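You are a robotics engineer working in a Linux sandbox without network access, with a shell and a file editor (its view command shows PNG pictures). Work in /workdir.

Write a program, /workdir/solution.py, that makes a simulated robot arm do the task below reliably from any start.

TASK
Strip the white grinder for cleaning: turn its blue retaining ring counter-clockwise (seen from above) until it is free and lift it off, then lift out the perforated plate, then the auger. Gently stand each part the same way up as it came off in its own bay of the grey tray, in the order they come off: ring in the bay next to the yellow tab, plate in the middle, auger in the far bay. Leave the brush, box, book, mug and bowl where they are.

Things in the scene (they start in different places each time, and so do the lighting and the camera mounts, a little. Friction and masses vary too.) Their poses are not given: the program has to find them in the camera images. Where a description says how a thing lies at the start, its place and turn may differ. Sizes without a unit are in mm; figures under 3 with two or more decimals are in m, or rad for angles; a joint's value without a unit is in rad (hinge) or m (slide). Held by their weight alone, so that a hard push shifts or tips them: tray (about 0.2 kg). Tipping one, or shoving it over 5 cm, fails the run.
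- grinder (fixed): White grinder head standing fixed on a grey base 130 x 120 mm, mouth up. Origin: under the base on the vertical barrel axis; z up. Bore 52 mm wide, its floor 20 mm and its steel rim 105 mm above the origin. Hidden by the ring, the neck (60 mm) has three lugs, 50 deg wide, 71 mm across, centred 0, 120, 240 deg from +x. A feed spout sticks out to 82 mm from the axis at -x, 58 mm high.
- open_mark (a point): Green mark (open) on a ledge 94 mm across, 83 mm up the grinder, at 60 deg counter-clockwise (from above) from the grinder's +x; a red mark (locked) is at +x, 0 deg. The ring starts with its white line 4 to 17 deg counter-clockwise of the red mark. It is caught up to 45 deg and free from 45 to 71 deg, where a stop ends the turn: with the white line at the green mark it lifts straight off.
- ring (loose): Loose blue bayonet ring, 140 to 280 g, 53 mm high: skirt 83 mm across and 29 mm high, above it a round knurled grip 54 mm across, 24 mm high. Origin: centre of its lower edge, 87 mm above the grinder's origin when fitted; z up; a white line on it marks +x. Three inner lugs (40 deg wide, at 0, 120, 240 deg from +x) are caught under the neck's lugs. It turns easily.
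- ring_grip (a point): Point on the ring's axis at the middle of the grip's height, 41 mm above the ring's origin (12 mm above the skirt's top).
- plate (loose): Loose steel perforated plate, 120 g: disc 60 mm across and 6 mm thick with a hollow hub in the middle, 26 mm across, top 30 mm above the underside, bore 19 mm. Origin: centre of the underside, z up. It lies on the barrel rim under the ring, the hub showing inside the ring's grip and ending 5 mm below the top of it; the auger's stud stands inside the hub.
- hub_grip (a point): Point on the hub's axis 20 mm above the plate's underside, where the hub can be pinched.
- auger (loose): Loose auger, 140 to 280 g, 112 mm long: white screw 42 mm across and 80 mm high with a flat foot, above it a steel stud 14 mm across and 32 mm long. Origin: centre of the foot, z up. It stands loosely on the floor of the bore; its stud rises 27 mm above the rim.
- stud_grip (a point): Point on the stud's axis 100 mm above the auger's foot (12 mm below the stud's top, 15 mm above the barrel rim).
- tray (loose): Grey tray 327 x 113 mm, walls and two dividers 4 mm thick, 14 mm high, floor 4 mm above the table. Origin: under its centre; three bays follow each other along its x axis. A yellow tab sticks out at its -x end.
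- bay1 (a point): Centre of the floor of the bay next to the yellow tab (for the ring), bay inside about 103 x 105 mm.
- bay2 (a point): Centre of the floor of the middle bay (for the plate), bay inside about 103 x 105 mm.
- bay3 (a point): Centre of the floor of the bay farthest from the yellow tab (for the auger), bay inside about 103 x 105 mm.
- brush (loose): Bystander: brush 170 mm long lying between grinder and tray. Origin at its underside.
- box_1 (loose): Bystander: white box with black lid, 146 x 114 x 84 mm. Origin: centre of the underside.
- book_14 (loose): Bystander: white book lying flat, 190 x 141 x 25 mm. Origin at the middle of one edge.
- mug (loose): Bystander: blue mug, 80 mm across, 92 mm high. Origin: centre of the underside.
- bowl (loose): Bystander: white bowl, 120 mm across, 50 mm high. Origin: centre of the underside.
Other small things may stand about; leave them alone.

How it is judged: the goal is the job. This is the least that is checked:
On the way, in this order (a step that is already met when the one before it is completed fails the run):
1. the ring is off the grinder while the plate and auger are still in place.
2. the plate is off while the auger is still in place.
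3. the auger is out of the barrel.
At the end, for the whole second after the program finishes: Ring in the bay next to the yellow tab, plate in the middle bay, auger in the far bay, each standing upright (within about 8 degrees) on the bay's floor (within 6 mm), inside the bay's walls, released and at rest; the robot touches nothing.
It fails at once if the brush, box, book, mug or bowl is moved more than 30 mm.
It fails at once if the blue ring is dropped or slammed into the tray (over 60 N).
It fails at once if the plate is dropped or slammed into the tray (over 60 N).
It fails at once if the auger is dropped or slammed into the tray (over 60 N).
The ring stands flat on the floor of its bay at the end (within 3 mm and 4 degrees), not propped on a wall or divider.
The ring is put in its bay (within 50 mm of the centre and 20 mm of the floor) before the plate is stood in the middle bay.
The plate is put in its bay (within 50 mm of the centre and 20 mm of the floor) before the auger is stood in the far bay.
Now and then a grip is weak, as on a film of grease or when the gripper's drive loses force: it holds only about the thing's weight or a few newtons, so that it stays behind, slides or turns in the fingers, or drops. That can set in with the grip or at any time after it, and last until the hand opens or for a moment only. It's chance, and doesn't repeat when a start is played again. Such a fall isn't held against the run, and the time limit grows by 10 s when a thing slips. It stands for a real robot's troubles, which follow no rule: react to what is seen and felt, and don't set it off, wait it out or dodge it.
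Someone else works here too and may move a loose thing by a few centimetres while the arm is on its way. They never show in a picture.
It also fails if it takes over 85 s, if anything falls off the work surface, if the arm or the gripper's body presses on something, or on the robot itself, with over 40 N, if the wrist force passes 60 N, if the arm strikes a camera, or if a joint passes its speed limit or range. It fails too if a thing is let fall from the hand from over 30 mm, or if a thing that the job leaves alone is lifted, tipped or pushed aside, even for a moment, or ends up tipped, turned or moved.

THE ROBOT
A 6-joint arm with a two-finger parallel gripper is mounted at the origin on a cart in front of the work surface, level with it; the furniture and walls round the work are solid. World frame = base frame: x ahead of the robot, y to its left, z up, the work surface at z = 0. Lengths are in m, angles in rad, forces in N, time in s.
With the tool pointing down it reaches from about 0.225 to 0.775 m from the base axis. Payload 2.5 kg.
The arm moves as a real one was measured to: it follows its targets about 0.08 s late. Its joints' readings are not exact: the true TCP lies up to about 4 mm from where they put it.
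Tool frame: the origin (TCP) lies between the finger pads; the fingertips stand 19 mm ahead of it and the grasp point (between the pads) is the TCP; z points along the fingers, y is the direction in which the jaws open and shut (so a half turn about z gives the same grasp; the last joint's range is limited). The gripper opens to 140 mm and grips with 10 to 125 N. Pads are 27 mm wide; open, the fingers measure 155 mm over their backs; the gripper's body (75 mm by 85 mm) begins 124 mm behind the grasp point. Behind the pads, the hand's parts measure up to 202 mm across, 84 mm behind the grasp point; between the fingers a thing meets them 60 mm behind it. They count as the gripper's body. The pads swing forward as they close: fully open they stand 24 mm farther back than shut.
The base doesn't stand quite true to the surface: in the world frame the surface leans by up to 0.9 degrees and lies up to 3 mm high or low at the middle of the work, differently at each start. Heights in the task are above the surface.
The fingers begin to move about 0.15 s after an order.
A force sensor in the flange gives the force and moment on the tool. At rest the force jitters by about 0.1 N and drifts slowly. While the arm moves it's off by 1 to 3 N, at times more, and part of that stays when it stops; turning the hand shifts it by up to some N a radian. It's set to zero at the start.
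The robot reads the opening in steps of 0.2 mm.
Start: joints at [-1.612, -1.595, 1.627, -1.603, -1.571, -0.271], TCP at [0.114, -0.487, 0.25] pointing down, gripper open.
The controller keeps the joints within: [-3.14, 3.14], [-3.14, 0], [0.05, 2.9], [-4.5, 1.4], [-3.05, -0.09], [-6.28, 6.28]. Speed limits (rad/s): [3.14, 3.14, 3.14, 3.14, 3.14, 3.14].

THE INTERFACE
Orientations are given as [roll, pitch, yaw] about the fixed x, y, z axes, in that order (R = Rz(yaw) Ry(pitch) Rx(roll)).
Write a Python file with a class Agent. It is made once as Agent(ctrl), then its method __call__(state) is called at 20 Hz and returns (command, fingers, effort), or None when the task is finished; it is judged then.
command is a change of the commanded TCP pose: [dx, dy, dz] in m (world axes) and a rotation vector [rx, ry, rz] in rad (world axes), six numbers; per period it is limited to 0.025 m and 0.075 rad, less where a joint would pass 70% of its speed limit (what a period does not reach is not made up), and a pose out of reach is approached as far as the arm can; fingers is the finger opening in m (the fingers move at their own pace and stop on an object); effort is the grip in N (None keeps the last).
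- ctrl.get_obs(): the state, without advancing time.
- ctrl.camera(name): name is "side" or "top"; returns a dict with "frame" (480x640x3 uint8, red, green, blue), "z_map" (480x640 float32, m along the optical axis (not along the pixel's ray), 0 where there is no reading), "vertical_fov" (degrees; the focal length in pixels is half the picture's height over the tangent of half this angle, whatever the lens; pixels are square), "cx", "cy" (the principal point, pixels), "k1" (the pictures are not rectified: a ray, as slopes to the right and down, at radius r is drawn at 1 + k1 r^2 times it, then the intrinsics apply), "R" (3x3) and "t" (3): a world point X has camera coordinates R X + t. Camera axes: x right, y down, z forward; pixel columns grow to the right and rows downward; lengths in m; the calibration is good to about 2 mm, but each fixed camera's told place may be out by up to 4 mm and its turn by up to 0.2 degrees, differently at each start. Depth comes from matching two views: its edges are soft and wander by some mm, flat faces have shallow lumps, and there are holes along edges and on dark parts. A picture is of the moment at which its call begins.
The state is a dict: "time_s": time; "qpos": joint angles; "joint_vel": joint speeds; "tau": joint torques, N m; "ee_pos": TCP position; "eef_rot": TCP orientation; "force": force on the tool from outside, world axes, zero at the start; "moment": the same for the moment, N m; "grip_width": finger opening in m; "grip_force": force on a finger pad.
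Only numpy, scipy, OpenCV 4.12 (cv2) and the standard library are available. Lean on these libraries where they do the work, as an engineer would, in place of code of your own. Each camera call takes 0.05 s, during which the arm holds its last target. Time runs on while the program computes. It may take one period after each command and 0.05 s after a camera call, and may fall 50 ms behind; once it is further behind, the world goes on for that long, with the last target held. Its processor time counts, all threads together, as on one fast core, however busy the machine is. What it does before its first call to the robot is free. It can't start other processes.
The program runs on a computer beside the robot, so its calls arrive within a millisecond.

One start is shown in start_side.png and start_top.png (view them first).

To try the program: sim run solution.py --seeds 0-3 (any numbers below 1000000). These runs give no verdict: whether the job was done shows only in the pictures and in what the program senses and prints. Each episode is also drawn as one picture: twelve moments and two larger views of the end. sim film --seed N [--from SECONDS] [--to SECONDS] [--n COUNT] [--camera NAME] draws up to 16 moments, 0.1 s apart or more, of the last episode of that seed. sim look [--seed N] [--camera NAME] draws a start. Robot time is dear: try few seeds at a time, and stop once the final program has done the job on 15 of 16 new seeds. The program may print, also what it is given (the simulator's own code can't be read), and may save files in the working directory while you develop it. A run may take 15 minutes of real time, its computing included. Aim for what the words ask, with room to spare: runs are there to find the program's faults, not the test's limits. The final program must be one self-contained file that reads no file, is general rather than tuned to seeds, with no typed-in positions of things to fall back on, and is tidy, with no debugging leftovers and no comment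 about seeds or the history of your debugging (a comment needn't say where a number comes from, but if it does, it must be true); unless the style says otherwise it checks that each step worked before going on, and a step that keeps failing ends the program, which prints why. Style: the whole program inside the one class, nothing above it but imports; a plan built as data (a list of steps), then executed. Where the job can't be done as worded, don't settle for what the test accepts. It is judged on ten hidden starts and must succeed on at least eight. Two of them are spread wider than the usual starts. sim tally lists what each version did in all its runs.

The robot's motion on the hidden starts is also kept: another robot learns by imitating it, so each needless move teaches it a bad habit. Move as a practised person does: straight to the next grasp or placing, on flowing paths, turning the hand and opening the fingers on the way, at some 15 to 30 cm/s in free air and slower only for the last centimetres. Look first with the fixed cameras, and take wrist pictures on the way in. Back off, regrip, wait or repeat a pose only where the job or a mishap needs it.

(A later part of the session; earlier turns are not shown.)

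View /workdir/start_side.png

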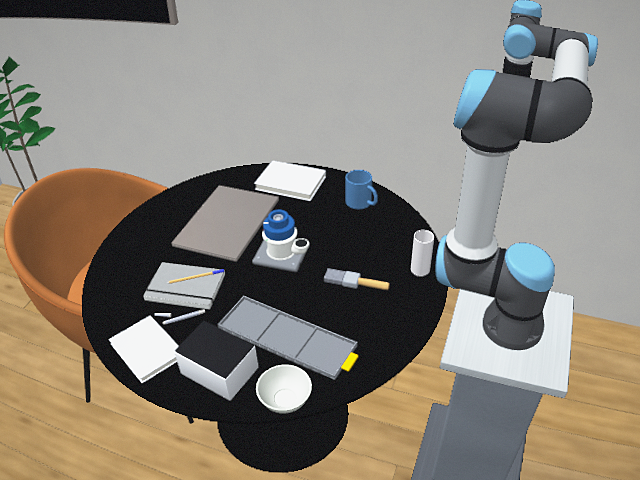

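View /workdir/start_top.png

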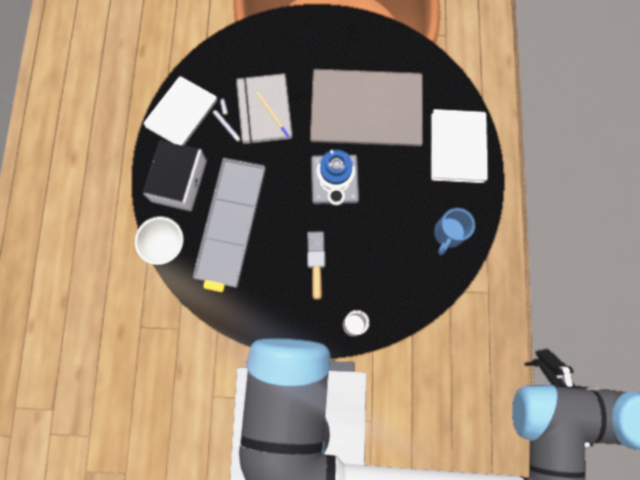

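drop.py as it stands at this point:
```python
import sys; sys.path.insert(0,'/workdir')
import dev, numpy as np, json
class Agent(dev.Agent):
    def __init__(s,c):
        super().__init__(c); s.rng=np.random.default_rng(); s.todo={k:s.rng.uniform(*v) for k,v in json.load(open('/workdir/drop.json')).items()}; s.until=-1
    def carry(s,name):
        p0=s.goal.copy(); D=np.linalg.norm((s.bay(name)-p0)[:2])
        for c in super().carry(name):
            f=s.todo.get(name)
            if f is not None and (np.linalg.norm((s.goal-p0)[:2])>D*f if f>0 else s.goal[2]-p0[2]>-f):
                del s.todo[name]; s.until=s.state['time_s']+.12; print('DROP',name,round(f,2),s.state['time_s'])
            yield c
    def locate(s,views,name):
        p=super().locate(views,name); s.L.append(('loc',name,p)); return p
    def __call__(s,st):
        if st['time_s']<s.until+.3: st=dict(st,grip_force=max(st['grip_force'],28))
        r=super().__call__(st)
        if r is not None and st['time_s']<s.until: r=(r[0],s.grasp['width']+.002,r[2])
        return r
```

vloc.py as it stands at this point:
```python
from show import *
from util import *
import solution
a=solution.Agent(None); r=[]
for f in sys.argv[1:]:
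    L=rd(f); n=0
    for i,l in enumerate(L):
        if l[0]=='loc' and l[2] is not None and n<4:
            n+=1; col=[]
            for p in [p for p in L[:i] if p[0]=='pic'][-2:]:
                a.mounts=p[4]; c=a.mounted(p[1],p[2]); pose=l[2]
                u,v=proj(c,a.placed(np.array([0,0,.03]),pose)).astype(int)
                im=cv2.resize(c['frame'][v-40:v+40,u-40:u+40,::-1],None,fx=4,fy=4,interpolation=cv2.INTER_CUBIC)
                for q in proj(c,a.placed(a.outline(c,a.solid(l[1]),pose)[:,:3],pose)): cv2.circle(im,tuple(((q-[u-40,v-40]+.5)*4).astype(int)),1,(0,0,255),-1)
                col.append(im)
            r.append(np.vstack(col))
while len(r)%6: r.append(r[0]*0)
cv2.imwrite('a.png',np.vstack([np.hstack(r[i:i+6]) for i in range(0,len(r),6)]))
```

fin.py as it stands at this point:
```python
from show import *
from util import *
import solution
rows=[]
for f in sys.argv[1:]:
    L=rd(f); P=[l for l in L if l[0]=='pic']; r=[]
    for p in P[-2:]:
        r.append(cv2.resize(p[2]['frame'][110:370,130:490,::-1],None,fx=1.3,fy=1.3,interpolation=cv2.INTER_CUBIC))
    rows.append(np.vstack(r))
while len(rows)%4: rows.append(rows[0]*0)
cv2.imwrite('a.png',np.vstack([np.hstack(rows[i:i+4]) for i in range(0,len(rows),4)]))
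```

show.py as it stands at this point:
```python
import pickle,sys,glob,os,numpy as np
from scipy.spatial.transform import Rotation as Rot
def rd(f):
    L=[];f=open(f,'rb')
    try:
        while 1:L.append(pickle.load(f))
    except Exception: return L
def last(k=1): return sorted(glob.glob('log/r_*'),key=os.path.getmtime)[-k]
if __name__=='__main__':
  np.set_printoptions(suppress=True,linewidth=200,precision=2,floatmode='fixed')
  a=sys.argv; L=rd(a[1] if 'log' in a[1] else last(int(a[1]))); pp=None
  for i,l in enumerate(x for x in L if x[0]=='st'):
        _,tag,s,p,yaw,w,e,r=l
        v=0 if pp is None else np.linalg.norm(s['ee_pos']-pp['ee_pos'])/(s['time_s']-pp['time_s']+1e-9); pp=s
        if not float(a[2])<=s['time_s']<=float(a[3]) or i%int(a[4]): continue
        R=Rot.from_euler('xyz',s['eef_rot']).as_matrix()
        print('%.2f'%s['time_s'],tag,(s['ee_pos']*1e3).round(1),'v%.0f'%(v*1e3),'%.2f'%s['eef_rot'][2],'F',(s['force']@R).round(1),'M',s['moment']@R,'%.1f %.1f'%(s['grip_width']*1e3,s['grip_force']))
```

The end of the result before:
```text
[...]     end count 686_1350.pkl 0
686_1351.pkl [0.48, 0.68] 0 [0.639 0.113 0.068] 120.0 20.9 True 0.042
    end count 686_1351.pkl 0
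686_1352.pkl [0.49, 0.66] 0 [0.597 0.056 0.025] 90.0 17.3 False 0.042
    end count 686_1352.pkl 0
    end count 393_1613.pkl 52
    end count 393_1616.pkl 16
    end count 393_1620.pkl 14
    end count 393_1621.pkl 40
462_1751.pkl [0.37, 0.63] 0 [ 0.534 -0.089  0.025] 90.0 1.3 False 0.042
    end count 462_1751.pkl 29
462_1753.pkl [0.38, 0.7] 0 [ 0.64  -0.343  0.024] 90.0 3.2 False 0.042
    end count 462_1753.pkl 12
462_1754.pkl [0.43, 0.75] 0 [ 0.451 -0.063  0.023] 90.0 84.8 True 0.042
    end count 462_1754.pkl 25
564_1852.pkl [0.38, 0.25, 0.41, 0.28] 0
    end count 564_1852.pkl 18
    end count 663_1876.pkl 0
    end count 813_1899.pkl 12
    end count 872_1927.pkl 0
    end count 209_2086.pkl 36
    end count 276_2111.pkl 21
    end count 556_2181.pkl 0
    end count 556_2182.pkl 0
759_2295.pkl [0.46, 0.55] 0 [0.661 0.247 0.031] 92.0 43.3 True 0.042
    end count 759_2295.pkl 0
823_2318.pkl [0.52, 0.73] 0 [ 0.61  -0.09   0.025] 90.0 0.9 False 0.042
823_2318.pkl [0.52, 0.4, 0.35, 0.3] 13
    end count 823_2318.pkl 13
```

```bash
cd /workdir; echo '{"auger":[0.915,0.925]}' > drop.json; sim run drop.py --seeds 40; echo '{"plate":[0.638,0.642],"auger":[0.615,0.625]}' > drop.json; sim run drop.py --seeds 41;  echo '{"auger":[0.155,0.165]}' > drop.json; sim run drop.py --seeds 13; python3 vloc.py $(ls -tr log/r_* | tail -3); cp a.png b.png; python3 fin.py $(ls -tr log/r_* | tail -3)
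```

View /workdir/b.png

View /workdir/a.png

```text
seed 40: ran (47.23 s, 2.92 s of it while the program computed)
  peaks (forces smoothed over 0.04 s; joint_speed as a share of its limit): {'wrist_N': 17.42, 'joint_speed': 0.46}
  printed:
    log/r_1799220029_2444.pkl
    DROP auger 0.92 18.4833
    18.8 s, set_down auger: it was lost over its bay
    19.1 s, confirm auger: it is not seen standing in its bay
    31.6 s, release auger: it is not upright yet
    The ring, the plate and the auger stand in their bays.
seed 40 drawn, picture: /workdir/pics/film_34_40.png
1 run
seed 41: ran (39.63 s, 2.23 s of it while the program computed)
  peaks (forces smoothed over 0.04 s; joint_speed as a share of its limit): {'wrist_N': 20.64, 'joint_speed': 0.38}; upsets: ['tray was moved 15 mm at 1.8 s']
  printed:
    log/r_1799220116_2464.pkl
    DROP plate 0.64 13.2167
    13.6 s, carry plate: it fell from the fingers
    DROP auger 0.62 27.875
    28.2 s, carry auger: it fell from the fingers
    The ring, the plate and the auger stand in their bays.
seed 41 drawn, picture: /workdir/pics/film_35_41.png
1 run
seed 13: ran (45.47 s, 2.87 s of it while the program computed)
  peaks (forces smoothed over 0.04 s; joint_speed as a share of its limit): {'wrist_N': 40.84, 'joint_speed': 0.45}; upsets: ['tray was moved 32 mm at 5.9 s']
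  printed:
    log/r_1799220186_2490.pkl
    DROP auger 0.16 18.425
    18.8 s, carry auger: it fell from the fingers
    29.8 s, release auger: it is not upright yet
    The ring, the plate and the auger stand in their bays.
seed 13 drawn, picture: /workdir/pics/film_36_13.png
1 run
```

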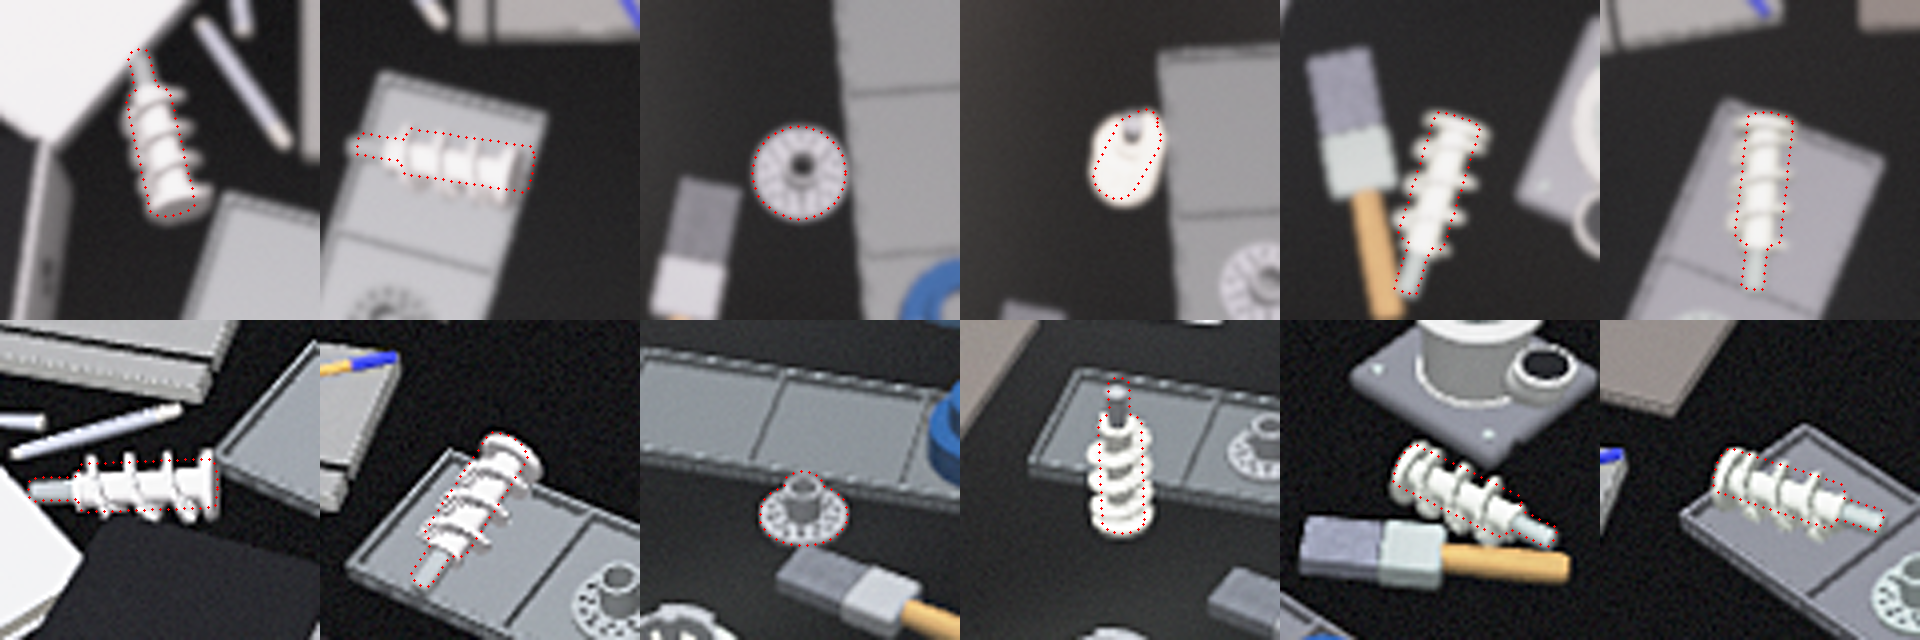

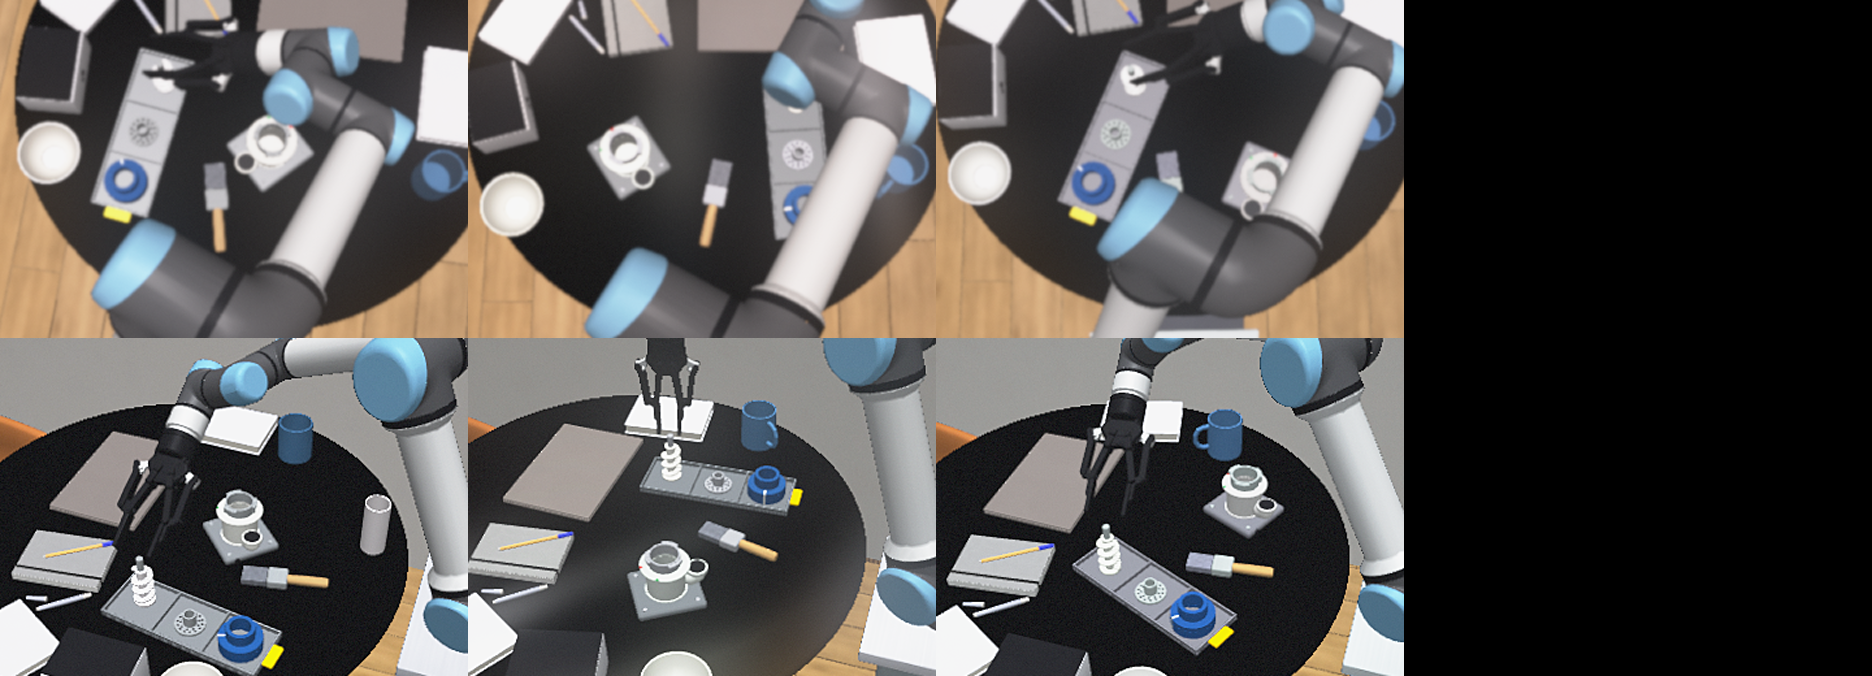

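```bash
cd /workdir; python3 - <<'E'
from show import *
L=[l for l in rd(last()) if l[0]=='st']
F=np.array([np.linalg.norm(l[2]['force']) for l in L])
for i in np.where(F>18)[0]: print(L[i][1],round(L[i][2]['time_s'],2),L[i][2]['ee_pos'].round(4),F[i].round(1))
E
python3 -m pyflakes solution.py 2>&1 | head -3; awk 'length>120' solution.py; grep -n "print" solution.py; wc -l solution.py; sed -n 125,300p solution.py
```

```text
grip 3.02 [ 0.4303 -0.177   0.1389] 26.2
grip 3.08 [ 0.4298 -0.1765  0.139 ] 20.4
set_down 8.43 [0.4252 0.1516 0.0577] 18.9
release/let_go 8.47 [0.4253 0.1516 0.0576] 24.5
reach 25.33 [ 0.3399 -0.0298  0.0373] 43.3
grip 25.38 [ 0.3406 -0.0302  0.0375] 31.4
83:                print(f"{self.state['time_s']:.1f} s, {step} {name}: {mishap}")
86:                    print(f"Giving up: {step} {name} failed {self.TRIES} times, last because {mishap}.")
92:        print("The ring, the plate and the auger stand in their bays.")
826 solution.py
                raise self.Mishap(f"the {name} cannot be made out")
            aslant, fit = self.match([side], name, [above], 0.02, free)
            if fit < 0.4:
                aslant = above
            # The side camera is weak along its line of sight, which is roughly y.
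            seen[name] = dict(top=above, side=aslant, both=above + (aslant - above) * [0.5, 0.25, 0, 0, 0, 0])
        self.axis, self.tray = seen["ring"]["both"][:2], seen["tray"]["both"]
        for cam, (R, t) in self.mounts.items():     # make both cameras agree on the tray
            self.mounts[cam] = (R, t + R @ (seen["tray"][cam] - self.tray)[:3])
        self.poses = {name: self.seat(name) for name in self.PARTS}
        sight = self.axis - side["eye"][:2]
        self.side_on = np.arctan2(sight[1], sight[0])   # hand yaw at which no finger hides the part
        self.goal, self.aim = self.tcp(), self.attitude()

    def reach(self, name):
        """Brings the open fingers down round the part."""
        again = name in self.tried
        self.tried.add(name)
        if name in self.fallen:
            self.grasp = min(self.grasps(name), key=lambda grasp: grasp["cost"])
            if self.grasp["cost"] > self.HOPELESS:
                raise self.Mishap("it lies where the hand cannot get at it", ["find"] + self.FETCH)
            entry = max(self.top_of(name), self.headroom(self.grasp["goal"])) + self.FINGERTIP + 0.020
        else:
            width = 2 * self.PARTS[name]["shape"][1][0]
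            aim = self.downward(self.side_on - 0.75 * self.FULL_TURN) if self.locked else self.upright(0.5)
            self.grasp = dict(goal=self.seat(name)[:3] + self.PARTS[name]["pinch"] * self.UP, aim=aim,
                              width=width, opening=width + (0.034 if self.locked else 0.026))
            entry = self.top_of(name) + self.FINGERTIP + 0.010
        goal, aim, opening = (self.grasp[key] for key in ("goal", "aim", "opening"))

        if again and np.linalg.norm((goal - self.goal)[:2]) < 0.008 and (aim * self.aim.inv()).magnitude() < 0.6:
            path, share = self.line(goal)
        else:
            path, share = self.arc(goal, entry)
        limit = self.creeping(path) if again else np.maximum(4.0 * np.linalg.norm(path - goal, axis=1), 0.04)
        rest = self.state["force"][2]
        for command in self.follow(path, share, aim, limit):
            yield command
            if self.rise_to is None or self.goal[2] >= self.rise_to:
                self.fingers, self.rise_to = opening, None
            if np.linalg.norm(self.goal - goal) < 0.06 and np.linalg.norm((self.tcp() - self.goal)[:2]) > 0.02:
                self.goal, self.aim, self.speed, self.rise_to = self.tcp(), self.attitude(), 0.0, entry
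                raise self.Mishap("the arm fell behind its path")
            if self.state["force"][2] - rest > 8 and np.linalg.norm((self.goal - goal)[:2]) < 0.01:
                self.speed = 0.0
                yield self.command(self.tcp() + 0.003 * self.UP)
                if self.goal[2] - goal[2] > 0.012:
                    raise self.Mishap("the fingers landed on something", self.SEARCH)
                break

    def grip(self, name):
        """Closes lightly, gives way until the part is centred, then holds firmly."""
        self.fingers, self.effort = 0.0, self.LIGHT_GRIP
        yield self.command(self.goal)
        if self.state["grip_width"] > self.grasp["width"] + 0.024:      # the fingers' delay leaves time to look
            self.track_tray(["top", "side"])
        yield self.command(self.goal)
        self.zero, self.weak = self.state, False
        firm = self.FIRM_GRIP if self.tilt(self.poses[name]) < self.STANDING else self.TIGHT_GRIP
        for _ in range(40):
            push, gap = self.push(), self.state["grip_width"] - self.grasp["width"]
            if self.empty():
                raise self.Mishap("the fingers closed on nothing", self.RECOVER)
            if gap < 0.004 and self.state["grip_force"] > 0 and abs(push[1]) < 5:
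                if self.effort == firm:
                    self.note_hold(name)
                    return
                self.effort = firm
            step = self.give_way(push)
            if abs(push[1]) > 6:    # one finger is there first, and the hand is off by half the gap
                step += self.aim.apply([0, np.sign(push[1]) * np.clip(0.12 * gap, 0, 0.001), 0])
            yield self.command(self.goal + step)
        raise self.Mishap("the fingers did not settle on it", self.RECOVER)

    def unlock(self, name):
        """Turns the ring until its stop is felt, following its axis by feel."""
        if not self.locked:
            return
        start, turned, rate, radius = self.aim, 0.0, 0.0, 0.0
        while self.wrench()[1][2] < 0.2 + 0.015 * np.linalg.norm(self.push()[:2]):
            self.check_held(name)
            if self.weak or turned > self.FULL_TURN + 0.15:
                raise self.Mishap("the grip is too weak to turn it to the stop", self.REGRIP)
            self.jaw_lines.append((self.attitude().apply([0, 1, 0])[:2], self.tcp()[:2]))
            rate = min(rate + 3.0 * self.PERIOD, 0.8)
            turned += rate * self.PERIOD
            # A hand that is off the axis has to circle it; the side push tells the radius.
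            push = self.push()
            radius = np.clip(radius + 0.002 * push[1] * rate * self.PERIOD, -0.012, 0.012)
            step = self.give_way(push) + self.aim.apply([0, radius * rate * self.PERIOD, 0])
            yield self.command(self.goal + step, Rotation.from_rotvec(turned * self.UP) * start)
        self.locked = False
        eased = self.downward(self.attitude().as_euler("xyz")[2] - 0.06)    # so as not to scrape the stop
        yield self.command(self.goal, Rotation.concatenate([self.aim, eased]).mean())
        yield self.command(self.goal, eased)

        # The axis lay midway between the pads throughout, which corrects the cameras.
        jaws, places = np.reshape(self.jaw_lines, (-1, 2, 2)).transpose(1, 0, 2)
        misses = (jaws * (places - self.axis)).sum(1)
        error = np.r_[np.linalg.solve(jaws.T @ jaws + 0.05 * np.eye(2), jaws.T @ misses), 0]
        self.origin, self.goal = self.origin + self.level.apply(error), self.goal - error
        self.jaw_lines = [(jaw, place - error[:2]) for jaw, place in self.jaw_lines]
        self.note_hold(name)

    def carry(self, name):
        """Lifts the part clear and brings it, turned as it is to rest, to just above its bay."""
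        start, pose = self.goal, self.poses[name]
        if name in self.fallen:
            _, aim, self.posture = min(self.placings(name), key=lambda placing: placing[0])
        else:
            aim, self.posture = self.upright(0.5), np.zeros(3)
        goal = self.place(name, aim, self.posture) + 0.040 * self.UP
        entry = goal[2] + 0.005
        if name in self.fallen:
            swing = self.PARTS[name]["shape"][0][0] * (self.tilt(pose) > self.STANDING)
            entry = max(entry, self.headroom(goal) + np.linalg.norm(self.offset) + swing + 0.015)
            self.rise_to = max(entry, start[2] + 0.03)
        else:
            self.rise_to = start[2] + self.PARTS[name]["clear"] - pose[2] + 0.008
        path, share = self.arc(goal, entry)
        for command in self.follow(path, share, aim, 0.06 + 3.0 * np.linalg.norm(path - start, axis=1), 0.10):
            yield command
            self.check_held(name)
            if np.linalg.norm((self.goal - start)[:2]) < 0.001 and self.goal[2] < self.rise_to:
                if self.weak:
                    raise self.Mishap("the grip is too weak to lift it", ["put_back"] + self.RETURN)
                if self.zero["force"][2] - self.state["force"][2] > 18:
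                    self.locked = name == "ring" and name not in self.fallen
                    raise self.Mishap("it is caught", ["put_back"] + self.REGRIP)
            elif self.weak:
                self.effort = self.TIGHT_GRIP

    def set_down(self, name):
        """Lowers the part until the floor of its bay is felt."""
        self.track_tray(["side"])
        self.poses[name] = self.resting(name, self.posture, self.bay(name))
        goal = self.place(name, self.aim, self.posture)
        rest, sideways = self.state["force"][2], np.zeros(2)
        while self.state["force"][2] - rest < 5:
            miss, height = (goal - self.goal)[:2], self.goal[2] - goal[2]
            if self.empty() or height < -0.025:
                raise self.Mishap("it was lost over its bay", ["let_go", "withdraw", "confirm"])
            sideways += np.clip(np.clip(5.0 * miss, -0.1, 0.1) - sideways, -0.04, 0.04)
            sink = np.interp(height, [0.003, 0.008, 0.020, 0.040], [0.015, 0.028, 0.032, 0.10])
            if np.linalg.norm(miss) > 0.004:    # stay above the walls until over the bay
                sink = np.clip(5.0 * (height - 0.025), 0.0, sink)
            yield self.command(self.goal + self.PERIOD * np.r_[sideways, -sink])
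        self.speed, self.shortfall = 0.0, self.tcp()[2] - goal[2]
        if name in self.fallen:     # it sits a little askew; held lightly, it pivots onto the floor
            self.effort = self.LIGHT_GRIP
            for tick in range(12):
                yield self.command(self.goal - 0.0005 * self.UP * (tick > 1))
                if tick > 1 and self.state["force"][2] - rest > 12:
                    break
        yield self.command(np.r_[self.goal[:2], self.tcp()[2]])
        self.track_tray(["side"])
        if np.linalg.norm((self.place(name, self.aim, self.posture) - self.tcp())[:2]) > self.room(name) - 0.003:
            raise self.Mishap("the tray has moved from under it", ["lift_again", "set_down", "release"])

    def release(self, name):
        """Lets the part go; the tippy auger, or a part that did not touch down as expected, is then looked at."""
        yield from self.let_go(name)
        if self.tilt(self.poses[name]) > self.STANDING:
            raise self.Mishap("it is not upright yet", self.SEARCH)
        if name == "auger" or name in self.fallen or abs(self.shortfall) > 0.004:
            self.replan(name, ["withdraw", "confirm"])

    def withdraw(self, _):
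        """Raises the fingers clear of what they have let go."""
        if self.rise_to is not None and self.rise_to > self.goal[2]:
            yield from self.follow(*self.line(np.r_[self.goal[:2], self.rise_to]), self.aim, self.SPEED)

    def confirm(self, name):
        """Looks from the side whether the part stands well inside its bay."""
        yield self.command(self.goal)
```

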